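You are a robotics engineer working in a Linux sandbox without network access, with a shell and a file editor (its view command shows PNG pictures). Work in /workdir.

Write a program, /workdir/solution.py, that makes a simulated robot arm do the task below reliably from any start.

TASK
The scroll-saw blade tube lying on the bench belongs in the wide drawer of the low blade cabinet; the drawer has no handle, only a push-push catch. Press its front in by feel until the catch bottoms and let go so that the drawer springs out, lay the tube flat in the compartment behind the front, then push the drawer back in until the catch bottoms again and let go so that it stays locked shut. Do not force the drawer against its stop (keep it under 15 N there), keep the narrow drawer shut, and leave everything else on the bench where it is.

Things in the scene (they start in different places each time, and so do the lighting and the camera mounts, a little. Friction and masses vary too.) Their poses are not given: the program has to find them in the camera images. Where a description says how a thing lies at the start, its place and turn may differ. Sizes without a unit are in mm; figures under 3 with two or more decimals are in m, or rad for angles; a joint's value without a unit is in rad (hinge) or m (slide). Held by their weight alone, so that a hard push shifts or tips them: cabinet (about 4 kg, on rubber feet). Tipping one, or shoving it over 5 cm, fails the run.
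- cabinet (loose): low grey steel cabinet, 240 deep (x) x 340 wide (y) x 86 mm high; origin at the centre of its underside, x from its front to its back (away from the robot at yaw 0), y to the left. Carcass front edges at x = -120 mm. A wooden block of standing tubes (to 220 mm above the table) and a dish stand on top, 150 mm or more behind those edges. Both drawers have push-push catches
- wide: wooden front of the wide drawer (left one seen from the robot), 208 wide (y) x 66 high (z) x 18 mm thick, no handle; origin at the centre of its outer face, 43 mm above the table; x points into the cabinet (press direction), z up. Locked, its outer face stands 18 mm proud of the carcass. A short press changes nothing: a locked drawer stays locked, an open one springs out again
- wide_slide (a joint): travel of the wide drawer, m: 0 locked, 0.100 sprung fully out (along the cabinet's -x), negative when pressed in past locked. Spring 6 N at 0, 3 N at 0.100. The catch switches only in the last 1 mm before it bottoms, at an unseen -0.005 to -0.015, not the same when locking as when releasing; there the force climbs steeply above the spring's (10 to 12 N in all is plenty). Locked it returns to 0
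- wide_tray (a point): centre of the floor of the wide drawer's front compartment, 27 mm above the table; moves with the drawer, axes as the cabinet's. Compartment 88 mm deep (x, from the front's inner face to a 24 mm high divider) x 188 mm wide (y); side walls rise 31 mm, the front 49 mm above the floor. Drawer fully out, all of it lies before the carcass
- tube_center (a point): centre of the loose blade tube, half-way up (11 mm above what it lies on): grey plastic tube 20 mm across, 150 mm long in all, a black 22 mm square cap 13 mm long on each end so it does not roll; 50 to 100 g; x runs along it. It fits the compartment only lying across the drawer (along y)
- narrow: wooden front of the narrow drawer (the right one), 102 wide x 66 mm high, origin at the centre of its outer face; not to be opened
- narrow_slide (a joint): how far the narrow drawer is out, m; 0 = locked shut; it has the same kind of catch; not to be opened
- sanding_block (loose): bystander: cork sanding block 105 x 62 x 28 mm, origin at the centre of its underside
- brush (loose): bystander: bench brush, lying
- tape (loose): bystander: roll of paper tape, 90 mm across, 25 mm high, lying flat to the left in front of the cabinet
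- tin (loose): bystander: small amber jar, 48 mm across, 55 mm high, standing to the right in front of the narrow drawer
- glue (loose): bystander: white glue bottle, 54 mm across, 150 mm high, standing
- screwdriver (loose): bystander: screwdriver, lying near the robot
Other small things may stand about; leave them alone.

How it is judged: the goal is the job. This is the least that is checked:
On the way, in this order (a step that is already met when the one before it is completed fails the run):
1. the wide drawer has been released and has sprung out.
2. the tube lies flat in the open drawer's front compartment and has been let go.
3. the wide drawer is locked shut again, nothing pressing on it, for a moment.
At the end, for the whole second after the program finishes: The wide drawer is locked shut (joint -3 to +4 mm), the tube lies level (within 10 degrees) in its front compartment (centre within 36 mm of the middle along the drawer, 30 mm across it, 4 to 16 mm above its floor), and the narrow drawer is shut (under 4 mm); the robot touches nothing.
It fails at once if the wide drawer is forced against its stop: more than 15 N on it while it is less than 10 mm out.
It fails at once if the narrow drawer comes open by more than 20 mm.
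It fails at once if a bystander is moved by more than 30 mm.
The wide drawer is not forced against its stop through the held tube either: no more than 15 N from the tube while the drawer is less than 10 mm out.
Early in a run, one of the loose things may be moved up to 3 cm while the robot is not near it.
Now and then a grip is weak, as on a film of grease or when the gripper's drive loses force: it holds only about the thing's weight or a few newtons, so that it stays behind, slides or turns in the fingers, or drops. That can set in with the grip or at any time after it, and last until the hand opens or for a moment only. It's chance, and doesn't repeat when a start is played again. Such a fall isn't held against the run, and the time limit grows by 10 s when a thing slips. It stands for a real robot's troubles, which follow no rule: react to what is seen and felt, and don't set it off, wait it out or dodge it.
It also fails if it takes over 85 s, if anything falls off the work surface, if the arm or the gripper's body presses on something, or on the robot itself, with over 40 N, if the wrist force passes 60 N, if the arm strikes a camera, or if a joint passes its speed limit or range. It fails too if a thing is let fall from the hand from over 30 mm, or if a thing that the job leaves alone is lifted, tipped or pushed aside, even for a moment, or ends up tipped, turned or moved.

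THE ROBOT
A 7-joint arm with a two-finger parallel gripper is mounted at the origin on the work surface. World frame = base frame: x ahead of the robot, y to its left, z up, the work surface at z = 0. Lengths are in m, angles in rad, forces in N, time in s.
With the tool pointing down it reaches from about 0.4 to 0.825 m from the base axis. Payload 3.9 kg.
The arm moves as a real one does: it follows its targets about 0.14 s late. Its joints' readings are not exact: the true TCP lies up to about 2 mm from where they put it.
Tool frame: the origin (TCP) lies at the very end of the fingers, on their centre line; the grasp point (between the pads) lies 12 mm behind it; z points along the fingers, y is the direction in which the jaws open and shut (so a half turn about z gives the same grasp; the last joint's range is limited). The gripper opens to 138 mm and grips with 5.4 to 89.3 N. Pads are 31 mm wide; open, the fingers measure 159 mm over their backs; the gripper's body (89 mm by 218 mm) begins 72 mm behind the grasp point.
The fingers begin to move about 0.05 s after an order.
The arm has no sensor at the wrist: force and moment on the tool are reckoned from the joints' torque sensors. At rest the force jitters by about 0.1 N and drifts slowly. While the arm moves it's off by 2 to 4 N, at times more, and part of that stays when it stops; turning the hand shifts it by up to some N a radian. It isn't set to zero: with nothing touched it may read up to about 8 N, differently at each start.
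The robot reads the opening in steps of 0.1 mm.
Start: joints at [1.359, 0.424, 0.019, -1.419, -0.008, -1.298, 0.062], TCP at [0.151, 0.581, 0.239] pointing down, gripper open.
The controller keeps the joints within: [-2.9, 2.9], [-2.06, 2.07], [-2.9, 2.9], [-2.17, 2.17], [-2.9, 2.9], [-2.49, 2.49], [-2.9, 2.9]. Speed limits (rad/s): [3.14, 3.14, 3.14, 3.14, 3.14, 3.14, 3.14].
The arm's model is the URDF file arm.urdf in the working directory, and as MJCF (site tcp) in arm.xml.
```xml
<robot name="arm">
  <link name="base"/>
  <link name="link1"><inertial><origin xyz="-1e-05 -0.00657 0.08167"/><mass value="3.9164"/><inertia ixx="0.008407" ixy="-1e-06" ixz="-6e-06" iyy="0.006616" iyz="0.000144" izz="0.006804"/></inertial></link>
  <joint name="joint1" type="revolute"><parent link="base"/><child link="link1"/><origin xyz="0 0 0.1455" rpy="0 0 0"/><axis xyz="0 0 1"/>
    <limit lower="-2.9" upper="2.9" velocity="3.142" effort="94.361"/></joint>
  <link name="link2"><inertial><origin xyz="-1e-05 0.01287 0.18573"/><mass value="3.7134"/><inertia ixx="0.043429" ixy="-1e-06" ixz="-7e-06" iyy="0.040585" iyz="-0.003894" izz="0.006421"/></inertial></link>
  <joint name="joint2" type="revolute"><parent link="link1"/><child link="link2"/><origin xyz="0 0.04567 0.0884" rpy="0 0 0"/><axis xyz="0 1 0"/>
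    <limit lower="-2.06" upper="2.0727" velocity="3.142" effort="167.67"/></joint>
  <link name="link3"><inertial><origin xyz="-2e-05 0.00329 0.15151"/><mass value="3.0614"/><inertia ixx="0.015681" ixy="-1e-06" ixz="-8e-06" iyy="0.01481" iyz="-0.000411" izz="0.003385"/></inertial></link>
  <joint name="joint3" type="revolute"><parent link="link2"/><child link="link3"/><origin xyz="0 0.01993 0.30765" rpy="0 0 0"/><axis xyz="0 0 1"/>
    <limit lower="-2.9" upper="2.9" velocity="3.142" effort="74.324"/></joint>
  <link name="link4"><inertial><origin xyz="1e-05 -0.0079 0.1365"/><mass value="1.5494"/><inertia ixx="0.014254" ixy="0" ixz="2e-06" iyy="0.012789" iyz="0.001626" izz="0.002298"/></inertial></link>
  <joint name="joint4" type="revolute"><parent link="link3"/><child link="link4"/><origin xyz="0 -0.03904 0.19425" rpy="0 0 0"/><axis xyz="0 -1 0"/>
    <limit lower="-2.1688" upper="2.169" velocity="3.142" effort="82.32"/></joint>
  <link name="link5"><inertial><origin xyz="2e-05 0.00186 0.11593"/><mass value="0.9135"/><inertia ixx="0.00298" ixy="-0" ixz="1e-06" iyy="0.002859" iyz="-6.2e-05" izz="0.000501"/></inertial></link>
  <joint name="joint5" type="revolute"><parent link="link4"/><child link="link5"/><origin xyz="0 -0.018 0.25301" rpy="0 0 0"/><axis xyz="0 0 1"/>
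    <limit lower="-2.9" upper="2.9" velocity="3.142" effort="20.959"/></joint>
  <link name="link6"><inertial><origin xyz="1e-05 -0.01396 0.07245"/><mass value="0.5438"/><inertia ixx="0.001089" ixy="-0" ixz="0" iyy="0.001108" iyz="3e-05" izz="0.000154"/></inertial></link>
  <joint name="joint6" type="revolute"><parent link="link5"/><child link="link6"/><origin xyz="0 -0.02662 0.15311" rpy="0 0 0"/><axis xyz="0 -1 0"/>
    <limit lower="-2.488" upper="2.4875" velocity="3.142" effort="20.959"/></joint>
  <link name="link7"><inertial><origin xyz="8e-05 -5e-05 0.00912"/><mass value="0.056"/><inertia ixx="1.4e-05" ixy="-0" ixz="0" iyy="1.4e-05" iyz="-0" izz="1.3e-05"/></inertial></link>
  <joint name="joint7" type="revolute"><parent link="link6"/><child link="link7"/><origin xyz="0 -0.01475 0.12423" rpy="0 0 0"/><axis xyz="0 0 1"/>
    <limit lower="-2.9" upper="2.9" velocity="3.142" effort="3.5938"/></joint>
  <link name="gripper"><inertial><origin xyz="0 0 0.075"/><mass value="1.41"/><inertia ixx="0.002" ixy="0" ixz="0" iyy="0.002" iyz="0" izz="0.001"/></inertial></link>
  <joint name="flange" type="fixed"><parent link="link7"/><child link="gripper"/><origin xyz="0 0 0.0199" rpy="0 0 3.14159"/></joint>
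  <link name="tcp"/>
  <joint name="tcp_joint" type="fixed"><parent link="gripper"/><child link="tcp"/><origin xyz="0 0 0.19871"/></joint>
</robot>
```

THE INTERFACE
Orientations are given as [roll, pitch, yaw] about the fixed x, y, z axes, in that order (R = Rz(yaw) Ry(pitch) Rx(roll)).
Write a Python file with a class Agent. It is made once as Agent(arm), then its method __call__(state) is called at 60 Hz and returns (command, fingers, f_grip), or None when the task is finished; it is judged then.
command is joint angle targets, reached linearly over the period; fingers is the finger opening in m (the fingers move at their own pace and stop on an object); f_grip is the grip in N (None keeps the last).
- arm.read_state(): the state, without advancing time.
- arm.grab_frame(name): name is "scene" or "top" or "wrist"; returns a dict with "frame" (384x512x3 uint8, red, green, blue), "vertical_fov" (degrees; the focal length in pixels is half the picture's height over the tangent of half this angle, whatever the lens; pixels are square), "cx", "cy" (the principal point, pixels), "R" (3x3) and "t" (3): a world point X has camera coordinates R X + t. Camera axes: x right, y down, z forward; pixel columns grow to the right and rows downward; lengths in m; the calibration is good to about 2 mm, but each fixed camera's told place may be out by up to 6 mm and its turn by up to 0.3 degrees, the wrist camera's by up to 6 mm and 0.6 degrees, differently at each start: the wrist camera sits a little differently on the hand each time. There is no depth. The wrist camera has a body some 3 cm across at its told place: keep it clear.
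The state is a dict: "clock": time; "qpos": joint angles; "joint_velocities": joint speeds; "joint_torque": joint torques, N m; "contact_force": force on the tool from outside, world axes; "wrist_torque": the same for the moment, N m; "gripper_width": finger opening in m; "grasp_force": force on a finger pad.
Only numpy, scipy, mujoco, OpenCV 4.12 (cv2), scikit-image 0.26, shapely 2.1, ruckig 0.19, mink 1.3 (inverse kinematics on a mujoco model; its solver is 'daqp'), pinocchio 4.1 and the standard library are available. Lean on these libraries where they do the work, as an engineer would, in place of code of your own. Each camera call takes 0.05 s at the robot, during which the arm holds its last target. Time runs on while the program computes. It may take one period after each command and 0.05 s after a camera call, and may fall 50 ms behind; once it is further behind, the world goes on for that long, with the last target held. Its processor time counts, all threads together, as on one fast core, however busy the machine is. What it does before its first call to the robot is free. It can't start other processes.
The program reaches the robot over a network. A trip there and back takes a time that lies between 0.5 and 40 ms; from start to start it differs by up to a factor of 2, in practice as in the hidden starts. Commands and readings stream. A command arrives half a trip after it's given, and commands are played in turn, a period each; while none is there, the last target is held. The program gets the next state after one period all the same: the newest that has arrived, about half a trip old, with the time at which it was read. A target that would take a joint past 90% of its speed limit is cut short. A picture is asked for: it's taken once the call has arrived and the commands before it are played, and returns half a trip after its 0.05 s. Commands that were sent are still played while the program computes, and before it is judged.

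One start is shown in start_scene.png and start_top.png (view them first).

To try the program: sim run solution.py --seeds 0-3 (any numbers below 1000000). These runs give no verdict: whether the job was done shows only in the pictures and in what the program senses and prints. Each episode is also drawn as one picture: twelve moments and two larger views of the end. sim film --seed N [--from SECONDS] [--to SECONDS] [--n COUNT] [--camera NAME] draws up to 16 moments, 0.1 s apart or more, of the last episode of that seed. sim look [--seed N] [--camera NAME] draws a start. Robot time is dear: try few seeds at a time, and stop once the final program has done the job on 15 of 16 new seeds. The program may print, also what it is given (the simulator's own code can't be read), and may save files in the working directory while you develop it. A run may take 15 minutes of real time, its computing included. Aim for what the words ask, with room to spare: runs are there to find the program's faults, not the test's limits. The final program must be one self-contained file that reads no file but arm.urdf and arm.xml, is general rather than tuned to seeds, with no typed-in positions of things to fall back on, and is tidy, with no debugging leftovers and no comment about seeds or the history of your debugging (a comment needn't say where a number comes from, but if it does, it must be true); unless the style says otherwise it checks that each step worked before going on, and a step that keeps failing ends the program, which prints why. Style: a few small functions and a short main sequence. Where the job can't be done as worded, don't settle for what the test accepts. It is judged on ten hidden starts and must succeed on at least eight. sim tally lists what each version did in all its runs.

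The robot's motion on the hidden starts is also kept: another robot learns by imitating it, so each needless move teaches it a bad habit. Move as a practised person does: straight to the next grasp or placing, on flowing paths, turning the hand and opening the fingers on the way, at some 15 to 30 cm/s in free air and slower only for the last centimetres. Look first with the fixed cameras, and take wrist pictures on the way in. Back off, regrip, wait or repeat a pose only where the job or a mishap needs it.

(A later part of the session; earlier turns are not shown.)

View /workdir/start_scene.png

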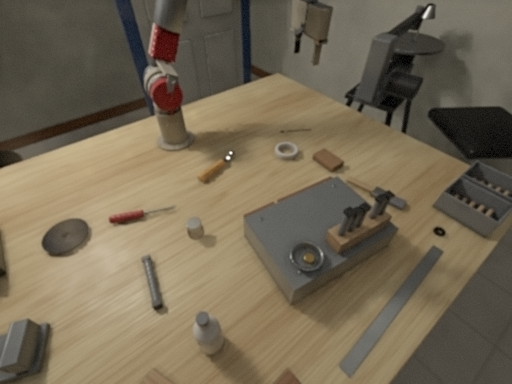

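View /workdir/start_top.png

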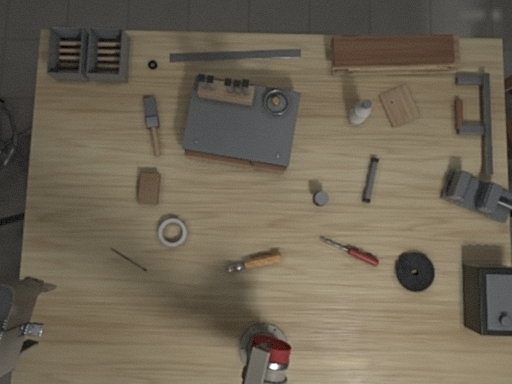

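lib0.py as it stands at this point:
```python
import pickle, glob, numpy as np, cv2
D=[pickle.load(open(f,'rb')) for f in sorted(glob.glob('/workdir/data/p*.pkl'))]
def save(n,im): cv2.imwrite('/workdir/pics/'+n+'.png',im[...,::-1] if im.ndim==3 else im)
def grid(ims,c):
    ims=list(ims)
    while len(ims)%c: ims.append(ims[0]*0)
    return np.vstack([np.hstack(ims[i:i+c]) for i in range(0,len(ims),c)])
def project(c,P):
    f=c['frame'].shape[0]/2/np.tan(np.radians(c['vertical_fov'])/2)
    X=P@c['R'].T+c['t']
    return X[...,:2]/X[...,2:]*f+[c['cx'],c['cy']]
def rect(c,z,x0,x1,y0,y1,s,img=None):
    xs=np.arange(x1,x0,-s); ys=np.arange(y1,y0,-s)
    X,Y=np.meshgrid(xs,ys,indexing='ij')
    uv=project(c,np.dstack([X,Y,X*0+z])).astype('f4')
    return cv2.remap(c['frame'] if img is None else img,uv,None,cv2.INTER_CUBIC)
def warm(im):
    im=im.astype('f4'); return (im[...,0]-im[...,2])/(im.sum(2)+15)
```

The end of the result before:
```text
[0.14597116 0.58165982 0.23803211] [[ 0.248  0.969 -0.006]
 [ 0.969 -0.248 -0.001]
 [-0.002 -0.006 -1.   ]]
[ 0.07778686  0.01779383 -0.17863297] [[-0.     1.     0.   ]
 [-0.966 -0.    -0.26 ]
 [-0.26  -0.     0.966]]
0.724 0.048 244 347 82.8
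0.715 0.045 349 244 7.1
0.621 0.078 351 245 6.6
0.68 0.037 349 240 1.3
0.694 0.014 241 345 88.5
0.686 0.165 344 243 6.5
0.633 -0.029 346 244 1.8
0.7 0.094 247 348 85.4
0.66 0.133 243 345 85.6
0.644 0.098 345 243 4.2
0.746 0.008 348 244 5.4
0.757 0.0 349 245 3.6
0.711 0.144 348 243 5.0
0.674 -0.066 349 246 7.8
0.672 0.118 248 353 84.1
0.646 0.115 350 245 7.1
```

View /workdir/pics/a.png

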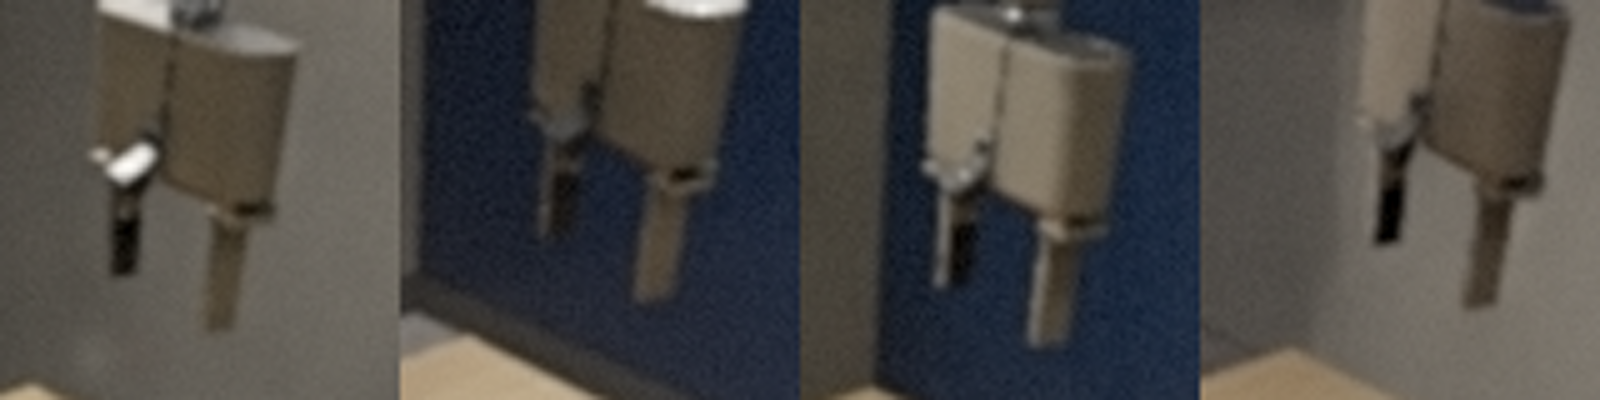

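```bash
cd /workdir; cat > exp1.py <<'E'
import pickle, time, numpy as np, cv2, mujoco, mink, ruckig
from scipy.spatial.transform import Rotation as Rot
DT=1/60
def project(c,P):
    f=c['frame'].shape[0]/2/np.tan(np.radians(c['vertical_fov'])/2)
    X=P@c['R'].T+c['t']
    return X[...,:2]/X[...,2:]*f+[c['cx'],c['cy']]
def rect(c,z,x0,x1,y0,y1,s):
    X,Y=np.meshgrid(np.arange(x0,x1,s),np.arange(y0,y1,s))
    return cv2.remap(c['frame'],project(c,np.dstack([X,Y,X*0+z])).astype('f4'),None,cv2.INTER_LINEAR)
def warm(im):
    im=im.astype('f4'); return (im[...,0]-im[...,2])/(im.sum(2)+15)
def boxes(c,z,k):
    mk=cv2.morphologyEx((warm(rect(c,z,.25,.95,-.55,.55,.002))<.05).astype('u1'),cv2.MORPH_OPEN,np.ones((k,k),'u1'))
    for cs in cv2.findContours(mk,cv2.RETR_EXTERNAL,cv2.CHAIN_APPROX_NONE)[0]:
        (u,v),(w,h),a=cv2.minAreaRect(cs)
        if w<h: w,h,a=h,w,a+90
        yield .25+u*.002,-.55+v*.002,w*.002,h*.002,np.radians(a)
class Agent:
    def __init__(s,arm):
        s.arm=arm; s.m=mujoco.MjModel.from_xml_path('arm.xml'); s.d=mujoco.MjData(s.m)
        s.cfg=mink.Configuration(s.m)
        s.task=mink.FrameTask('tcp','site',position_cost=1,orientation_cost=.03)
        s.post=mink.PostureTask(s.m,cost=[0,0,.01,0,0,0,0]); s.post.set_target(np.zeros(7))
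        s.m.jnt_range[:]*=.98
        s.lim=[mink.ConfigurationLimit(s.m,gain=.2)]
        s.strokes=[]; s.fing=.138; s.grip=30; s.log=[]; s.pics=[]; s.job=s.main(); s.tag=''
    def fk(s,q):
        s.d.qpos[:]=q; mujoco.mj_kinematics(s.m,s.d); return s.d.site_xpos[0].copy(),s.d.site_xmat[0].reshape(3,3).copy()
    def __call__(s,st):
        s.st=st
        try: next(s.job)
        except StopIteration:
            pickle.dump((s.log,s.pics),open(f'data/e{time.time_ns()}.pkl','wb')); return None
        pose=s.goal.copy()
        for k in s.strokes:
            k[0]+=DT; pose-=k[2]*(1-k[1].at_time(min(k[0],k[1].duration))[0][0])
        s.strokes=[k for k in s.strokes if k[0]<k[1].duration]
        R=Rot.from_rotvec([pose[4],pose[5],0])*Rot.from_euler('xyz',[np.pi,0,pose[3]])
        s.task.set_target(mink.SE3.from_rotation_and_translation(mink.SO3.from_matrix(R.as_matrix()),pose[:3]))
        for _ in range(2): s.cfg.integrate_inplace(mink.solve_ik(s.cfg,[s.task,s.post],DT,'daqp',damping=1e-4,limits=s.lim),DT)
        s.log.append((s.tag,st,pose,s.cfg.q.copy(),s.fk(st['qpos'])[0],s.fk(s.cfg.q)[0]))
        return s.cfg.q.copy(),s.fing,s.grip
    def go(s,goal,v=.28,ov=0):
        goal=np.array(goal,float); d=goal-s.goal; L=max(np.linalg.norm(d[:3])/v,np.abs(d[3:]).max()/1.4,1e-3)
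        i=ruckig.InputParameter(1); i.current_position=[0]; i.target_position=[1]; i.max_velocity=[1/L]; i.max_acceleration=[4/L]; i.max_jerk=[30/L]
        t=ruckig.Trajectory(1); ruckig.Ruckig(1).calculate(i,t); k=[0,t,d]; s.strokes.append(k); s.goal=goal
        while k[0]<t.duration-ov: yield
    def wait(s,t):
        for _ in range(int(t*60)): yield
    def pic(s,*names):
        for n in names: s.pics.append((s.tag,n,s.arm.grab_frame(n),s.st))
        return s.pics[-1][2]
    def press(s,u,v):
        s.tag='creep'; F=[]
        for i in range(600):
            s.goal[:2]+=u*v*DT; F.append(-s.st['contact_force'][:2]@u)
            if i>30 and F[-1]-np.mean(F[20:30])>10: break
            yield
        s.tag='hold'; yield from s.wait(.6)
    def main(s):
        s.cfg.update(s.st['qpos']); p,R=s.fk(s.st['qpos']); s.goal=np.r_[p,np.arctan2(R[1,0],R[0,0]),0,0]
        top=s.pic('top')
        cx,cy,_,_,a=max(boxes(top,.086,25),key=lambda b:b[2]*b[3]); a=a%np.pi-np.pi/2
        tx,ty,w,h,ta=min(boxes(top,.011,3),key=lambda b:abs(b[2]-.125)+4*abs(b[3]-.018)); ta%=np.pi
        print(cx,cy,a,tx,ty,w,h,ta)
        u=np.array([np.cos(a),np.sin(a)]); n=np.array([-u[1],u[0]])
        C=lambda x,y,z,l=0,yaw=a+np.pi/2: np.r_[np.array([cx,cy])+u*x+n*y,z,yaw,-n*l]
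        s.fing=0; s.tag='in'
        yield from s.go(C(-.175,.055,.13,.1),ov=.7); s.pic('wrist')
        yield from s.wait(.6); s.pic('wrist')
        yield from s.wait(.5); s.pic('wrist')
        yield from s.go(C(-.175,.055,.05,.1),.15)
        yield from s.wait(.3); s.pic('wrist','scene','top')
        yield from s.press(u,.01)
        s.tag='back'
        g=s.goal.copy(); g[:2]-=u*.04
        yield from s.go(g,.08); yield from s.wait(.4); s.pic('wrist')
        g[2]=.13; yield from s.go(g,.15); s.pic('wrist'); yield from s.wait(.7); s.pic('wrist','top','scene')
        s.tag='tube'; s.fing=.05
        if ty<0 and ta>1.8: ta-=np.pi
        yield from s.go([tx,ty,.12,ta,0,0]); yield from s.wait(.3); s.pic('wrist','top')
        yield from s.go([tx,ty,.05,ta,0,0],.15); yield from s.wait(.3); s.pic('wrist')
        yield from s.go([tx,ty,.005,ta,0,0],.08); yield from s.wait(.3); s.fing=0; s.tag='close'
        yield from s.wait(.8); s.pic('wrist'); s.tag='carry'
        yield from s.go([tx,ty,.11,ta,0,0],.15); s.pic('wrist')
        yield from s.go(C(-.176,.055,.11)); yield from s.wait(.3); s.pic('wrist','top','scene'); s.tag='lower'
        yield from s.go(C(-.176,.055,.033),.06); yield from s.wait(.3); s.pic('wrist'); s.fing=.04; s.tag='open'
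        yield from s.wait(.5)
        yield from s.go(C(-.176,.055,.10),.15); yield from s.wait(.3); s.pic('wrist','top'); s.fing=0; s.tag='tofront'
        yield from s.go(C(-.275,.055,.10),.2,.1)
        yield from s.go(C(-.275,.055,.05),.15); s.tag='push'
        yield from s.go(C(-.175,.055,.05,.1),.1)
        yield from s.wait(.3); s.pic('wrist')
        s.tag='creep'; F=[]
        for i in range(600):
            s.goal[:2]+=u*.01*DT; F.append(-s.st['contact_force'][:2]@u)
            if i>30 and F[-1]-np.mean(F[20:30])>4.5: break
            yield
        s.tag='hold'; yield from s.wait(.6); s.tag='back'
        g=s.goal.copy(); g[:2]-=u*.04
        yield from s.go(g,.08); yield from s.wait(.4); s.pic('wrist')
        g[2]=.13; yield from s.go(g,.15); yield from s.wait(.3); s.pic('wrist')
E
time sim run exp1.py --seeds 1; ls -t data pics | head -30
```

```text
seed 1: ran (38.7 s)
  peaks (forces smoothed over 0.04 s; joint_speed as a share of its limit): {'wrist_N': 35.28, 'joint_speed': 0.29}
  printed:
    0.7234827880859376 0.04779309082031247 0.11990397613420667 0.5604301147460937 0.4331486816406249 0.13538229370117189 0.01943648910522461 1.3156139621982126
seed 1 drawn, picture: /workdir/pics/film_17_1.png
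1 run
pics:
film_17_1.png
a.png
scenes.png
tops.png
look_2.png
look_1.png

data:
e1799221129146689834.pkl
p1799220942783593766.pkl
p1799220942560949657.pkl
p1799220939123370938.pkl
p1799220939103692524.pkl
p1799220938931571001.pkl
p1799220938650900760.pkl
p1799220934684359903.pkl
p1799220934615816154.pkl
p1799220934598617252.pkl
p1799220934297176666.pkl
p1799220930303130000.pkl
p1799220930250836992.pkl
p1799220930245596278.pkl
p1799220929474400427.pkl
p1799220917064724331.pkl
p1799220916223516039.pkl

real	0m55.323s
user	0m0.035s
sys	0m0.003s
```

```bash
cd /workdir; cat >> lib0.py <<'E'
def plot(t,series,W=1600,H=260,marks=()):
    rows=[]
    for name,ys in series:
        ys=np.atleast_2d(np.asarray(ys,float).T); im=np.full((H,W,3),255,'u1'); lo,hi=np.nanmin(ys),np.nanmax(ys)+1e-9
        X=lambda t_:(50+(t_-t[0])/(t[-1]-t[0])*(W-60)); Y=lambda y:H-15-(y-lo)/(hi-lo)*(H-30)
        st=10**np.floor(np.log10((hi-lo)/4)); st*=[k for k in (1,2,5,10) if (hi-lo)/(st*k)<12][0]
        for v in np.arange(np.ceil(lo/st)*st,hi,st):
            cv2.line(im,(50,int(Y(v))),(W,int(Y(v))),(220,)*3); cv2.putText(im,'%.4g'%v,(0,int(Y(v))+4),0,.4,(0,0,0))
        for v in np.arange(np.ceil(t[0]),t[-1]):
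            cv2.line(im,(int(X(v)),0),(int(X(v)),H),(220,)*3); cv2.putText(im,'%d'%v,(int(X(v)),H-2),0,.4,(0,0,0))
        for tm,s in marks:
            if t[0]<=tm<=t[-1]: cv2.line(im,(int(X(tm)),0),(int(X(tm)),H),(255,180,0)); cv2.putText(im,s,(int(X(tm)),25),0,.4,(160,90,0))
        for y,c in zip(ys,[(220,0,0),(0,150,0),(0,0,220),(0,0,0),(200,0,200),(0,180,180),(150,150,0)]):
            cv2.polylines(im,[np.c_[X(t),Y(y)].astype('i4')],False,c,1,cv2.LINE_AA)
        cv2.putText(im,name,(60,12),0,.45,(0,0,0)); rows.append(im)
    return np.vstack(rows)
E
cat > v1.py <<'E'
from lib0 import *
log,pics=pickle.load(open(sorted(glob.glob('data/e*.pkl'))[-1],'rb'))
ims=[]
for tag,n,c,st in pics:
    im=c['frame'].copy(); cv2.putText(im,'%d %s %.1f'%(len(ims),tag,st['clock']),(5,15),0,.5,(255,255,0)); ims.append(im)
save('a',grid(ims,4))
t=np.array([l[1]['clock'] for l in log]); F=np.array([l[1]['contact_force'] for l in log]); P=np.array([l[4] for l in log]); Pc=np.array([l[5] for l in log]); G=np.array([l[2][:3] for l in log])
marks=[(t[i],log[i][0]) for i in range(1,len(log)) if log[i][0]!=log[i-1][0]]
save('b',plot(t,[('F',F),('P',P),('meas-cmd',np.clip((P-Pc)*1e3,-8,8)),('ik',(Pc-G)*1e3),('w',[[l[1]['gripper_width']*1e3,l[1]['grasp_force']] for l in log]),('q',[l[3] for l in log])],marks=marks))
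E
python v1.py
```

View /workdir/pics/a.png

View /workdir/pics/b.png

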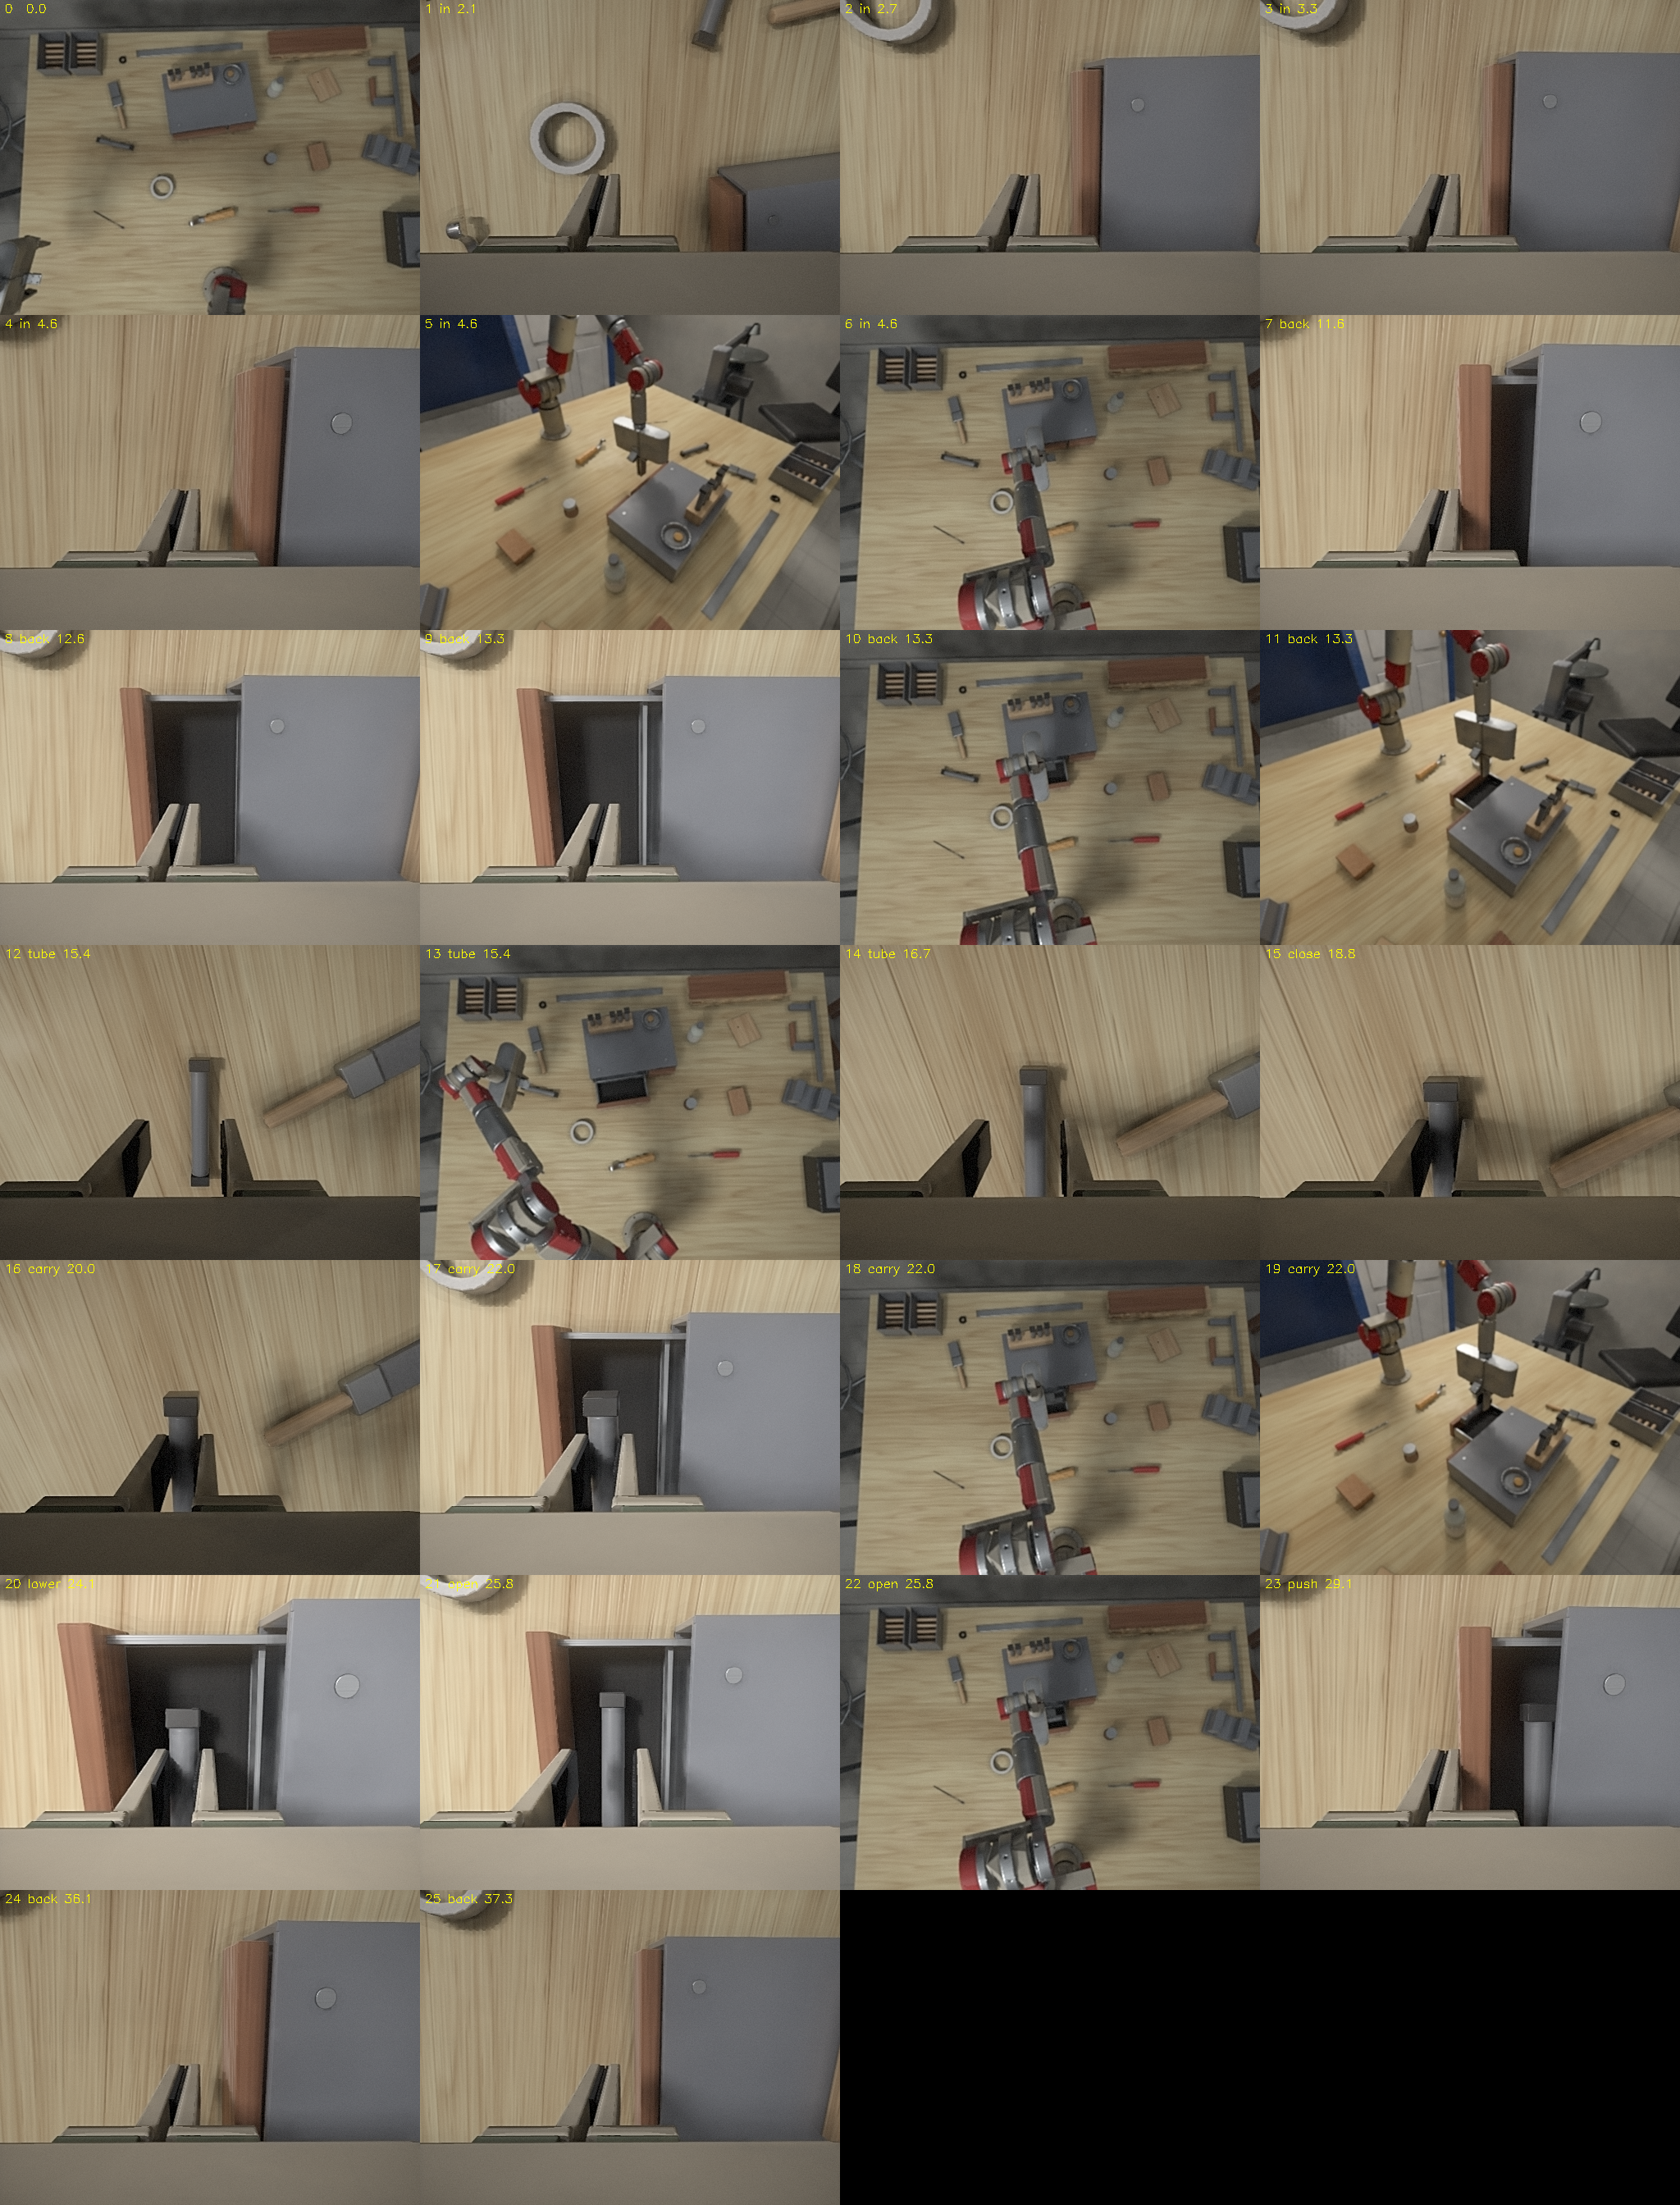

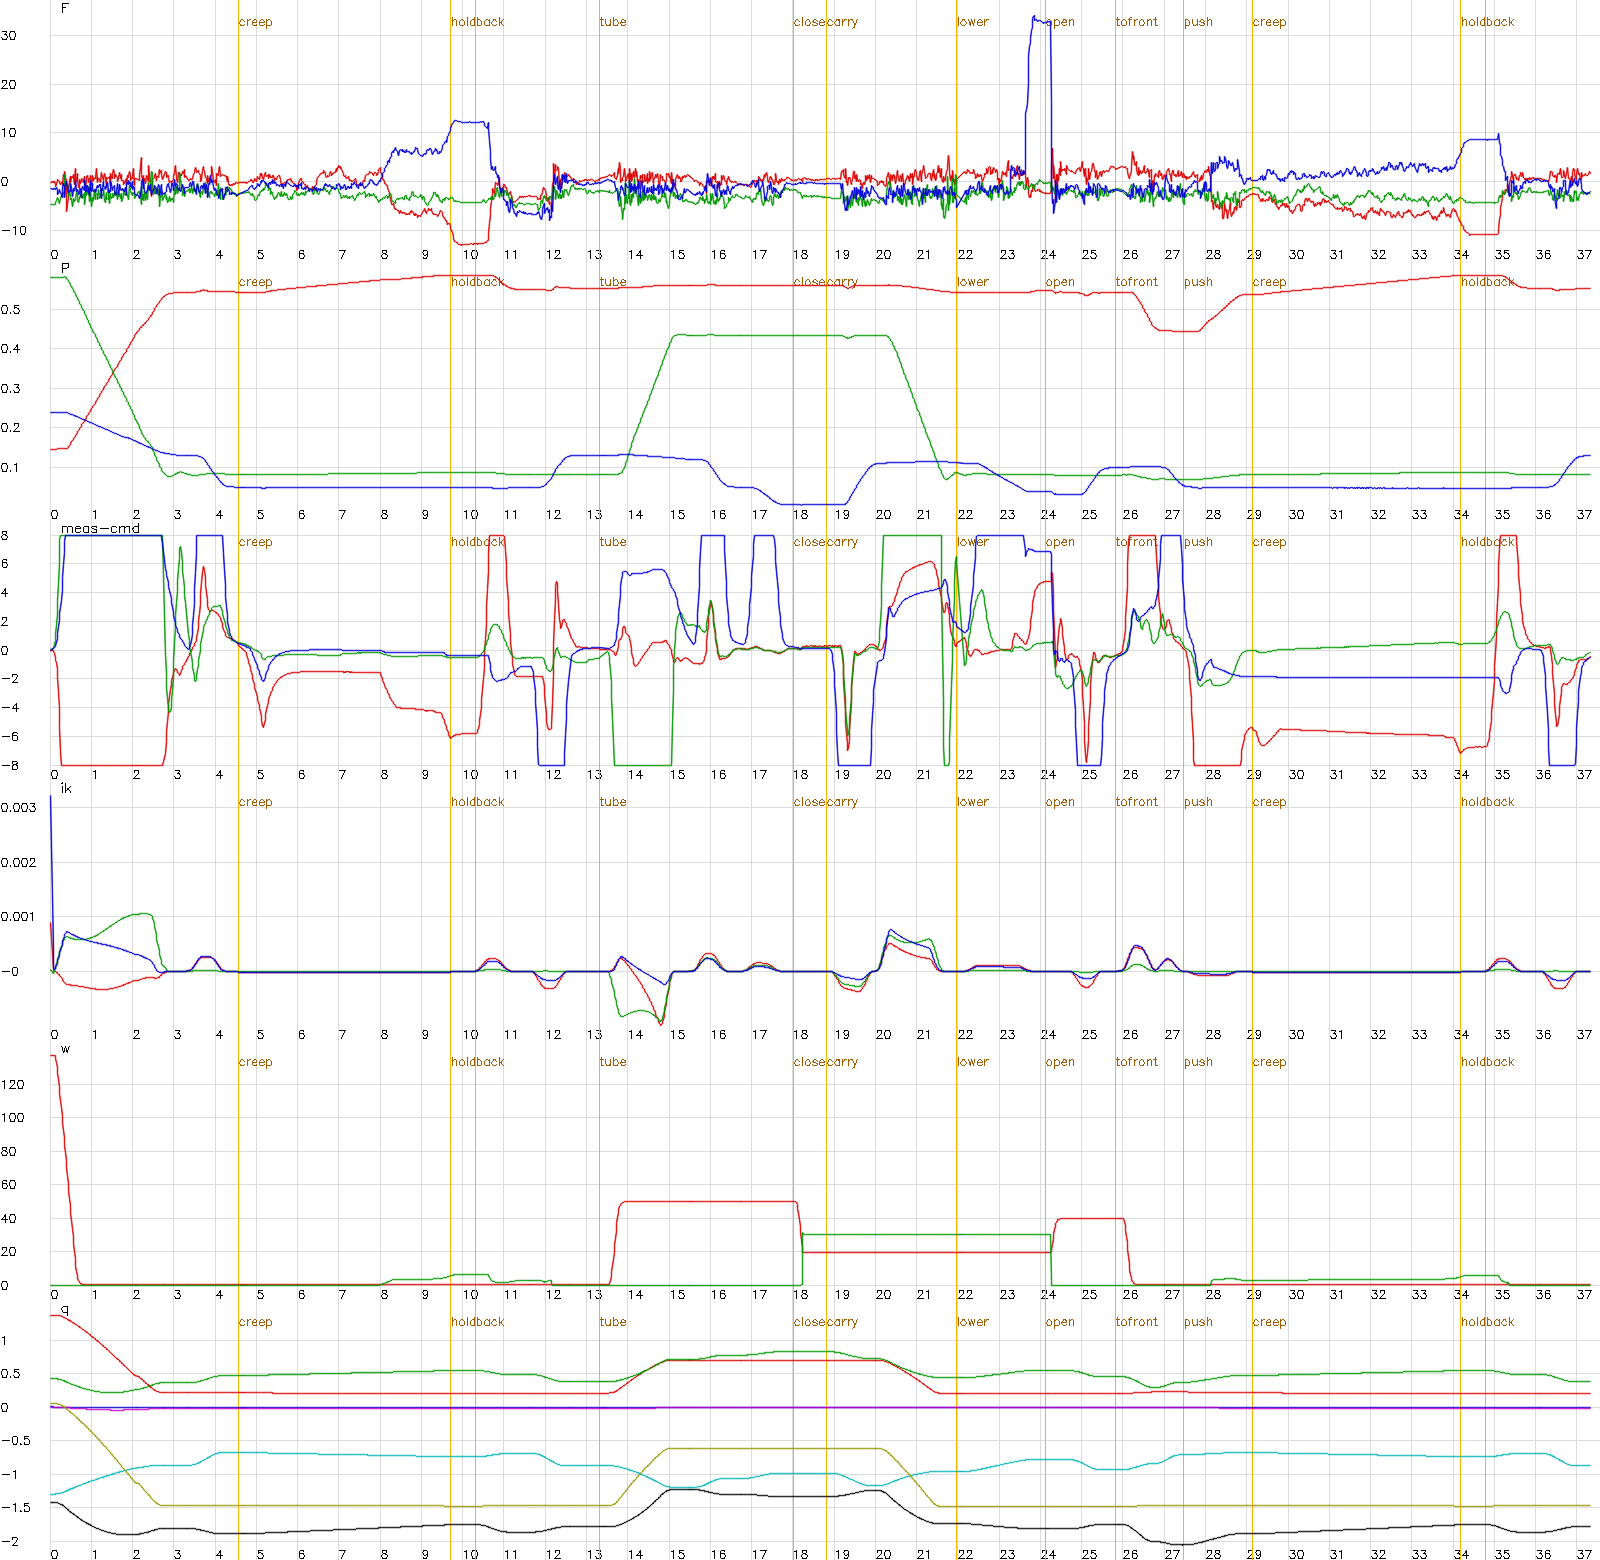

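```bash
cd /workdir; cat > v2.py <<'E'
from lib0 import *
log,pics=pickle.load(open(sorted(glob.glob('data/e*.pkl'))[-1],'rb'))
t=np.array([l[1]['clock'] for l in log]); F=np.array([l[1]['contact_force'] for l in log]); P=np.array([l[4] for l in log]); Pc=np.array([l[5] for l in log]); g=np.array([l[1]['grasp_force'] for l in log])
a=.1199;u=np.array([np.cos(a),np.sin(a),0]); n=np.array([-u[1],u[0],0]); c=np.array([.72348,.04779,0])
o=[]
for t0,t1 in ((7,12.5),(31,36)):
    k=(t>t0)&(t<t1)
    o.append(plot(t[k],[('F',np.c_[-F[k]@u,F[k]@n,F[k,2],2*g[k]]),('x',np.c_[(P[k]-c)@u,(Pc[k]-c)@u]*1e3),('z',np.clip(np.c_[P[k,2],Pc[k,2]]*1e3,0,53))],W=900,H=400))
save('b',np.hstack(o))
for i in np.where((t>9.2)&(t<9.9))[0]: print(round(t[i],3),round((P[i]-c)@u*1e3,2),round(2*g[i],2),round(-F[i]@u,2),log[i][1]['gripper_width'])
ims=[]
for i,z in ((12,.011),(13,.011),(0,.011)):
    ims.append(rect(pics[i][2],z,.41,.71,.28,.58,.0006)); 
for i,z in ((17,.086),(17,.058),(13,.058)):
    ims.append(rect(pics[i][2],z,.41,.71,-.03,.27,.0006)); 
save('a',grid([i[:500,:500] for i in ims],3))
E
python v2.py
```

View /workdir/pics/b.png

View /workdir/pics/a.png

```text
9.217 -134.2 7.02 6.33 0.000404
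9.233 -134.03 7.01 5.88 0.000404
9.25 -133.86 7.03 6.13 0.000404
9.267 -133.7 7.12 6.53 0.000404
9.283 -133.57 7.2 6.84 0.000404
9.3 -133.43 7.24 6.68 0.000404
9.317 -133.3 7.26 6.85 0.000404
9.333 -133.15 7.29 6.82 0.000404
9.35 -132.99 7.31 6.91 0.000404
9.367 -132.84 7.32 6.95 0.000404
9.383 -132.67 7.32 7.17 0.000404
9.4 -132.51 7.33 7.33 0.000404
9.417 -132.34 7.33 7.06 0.000404
9.433 -132.17 7.33 6.92 0.000404
9.45 -132.01 7.36 6.55 0.000404
9.467 -131.87 7.57 6.23 0.000404
9.483 -131.77 7.83 6.45 0.000404
9.5 -131.72 8.05 6.76 0.000404
9.517 -131.68 8.27 7.14 0.000404
9.533 -131.64 8.53 7.69 0.000404
9.55 -131.6 8.73 7.59 0.000404
9.567 -131.56 8.9 7.75 0.000404
9.583 -131.53 9.04 8.23 0.000404
9.6 -131.51 9.22 8.1 0.000404
9.617 -131.48 9.45 8.25 0.000404
9.633 -131.45 9.73 9.01 0.000404
9.65 -131.42 10.04 8.77 0.000404
9.667 -131.38 10.25 8.81 0.000404
9.683 -131.35 10.53 8.96 0.000404
9.7 -131.31 10.83 9.29 0.000404
9.717 -131.28 11.09 9.85 0.000404
9.733 -131.25 11.35 10.17 0.000404
9.75 -131.22 11.63 10.74 0.000404
9.767 -131.19 11.91 11.41 0.000404
9.783 -131.16 12.17 12.02 0.000404
9.8 -131.13 12.36 12.47 0.000404
9.817 -131.11 12.49 12.48 0.000404
9.833 -131.09 12.6 12.54 0.000404
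9.85 -131.07 12.68 12.75 0.000404
9.867 -131.07 12.75 12.83 0.000404
9.883 -131.06 12.79 12.99 0.000404
```

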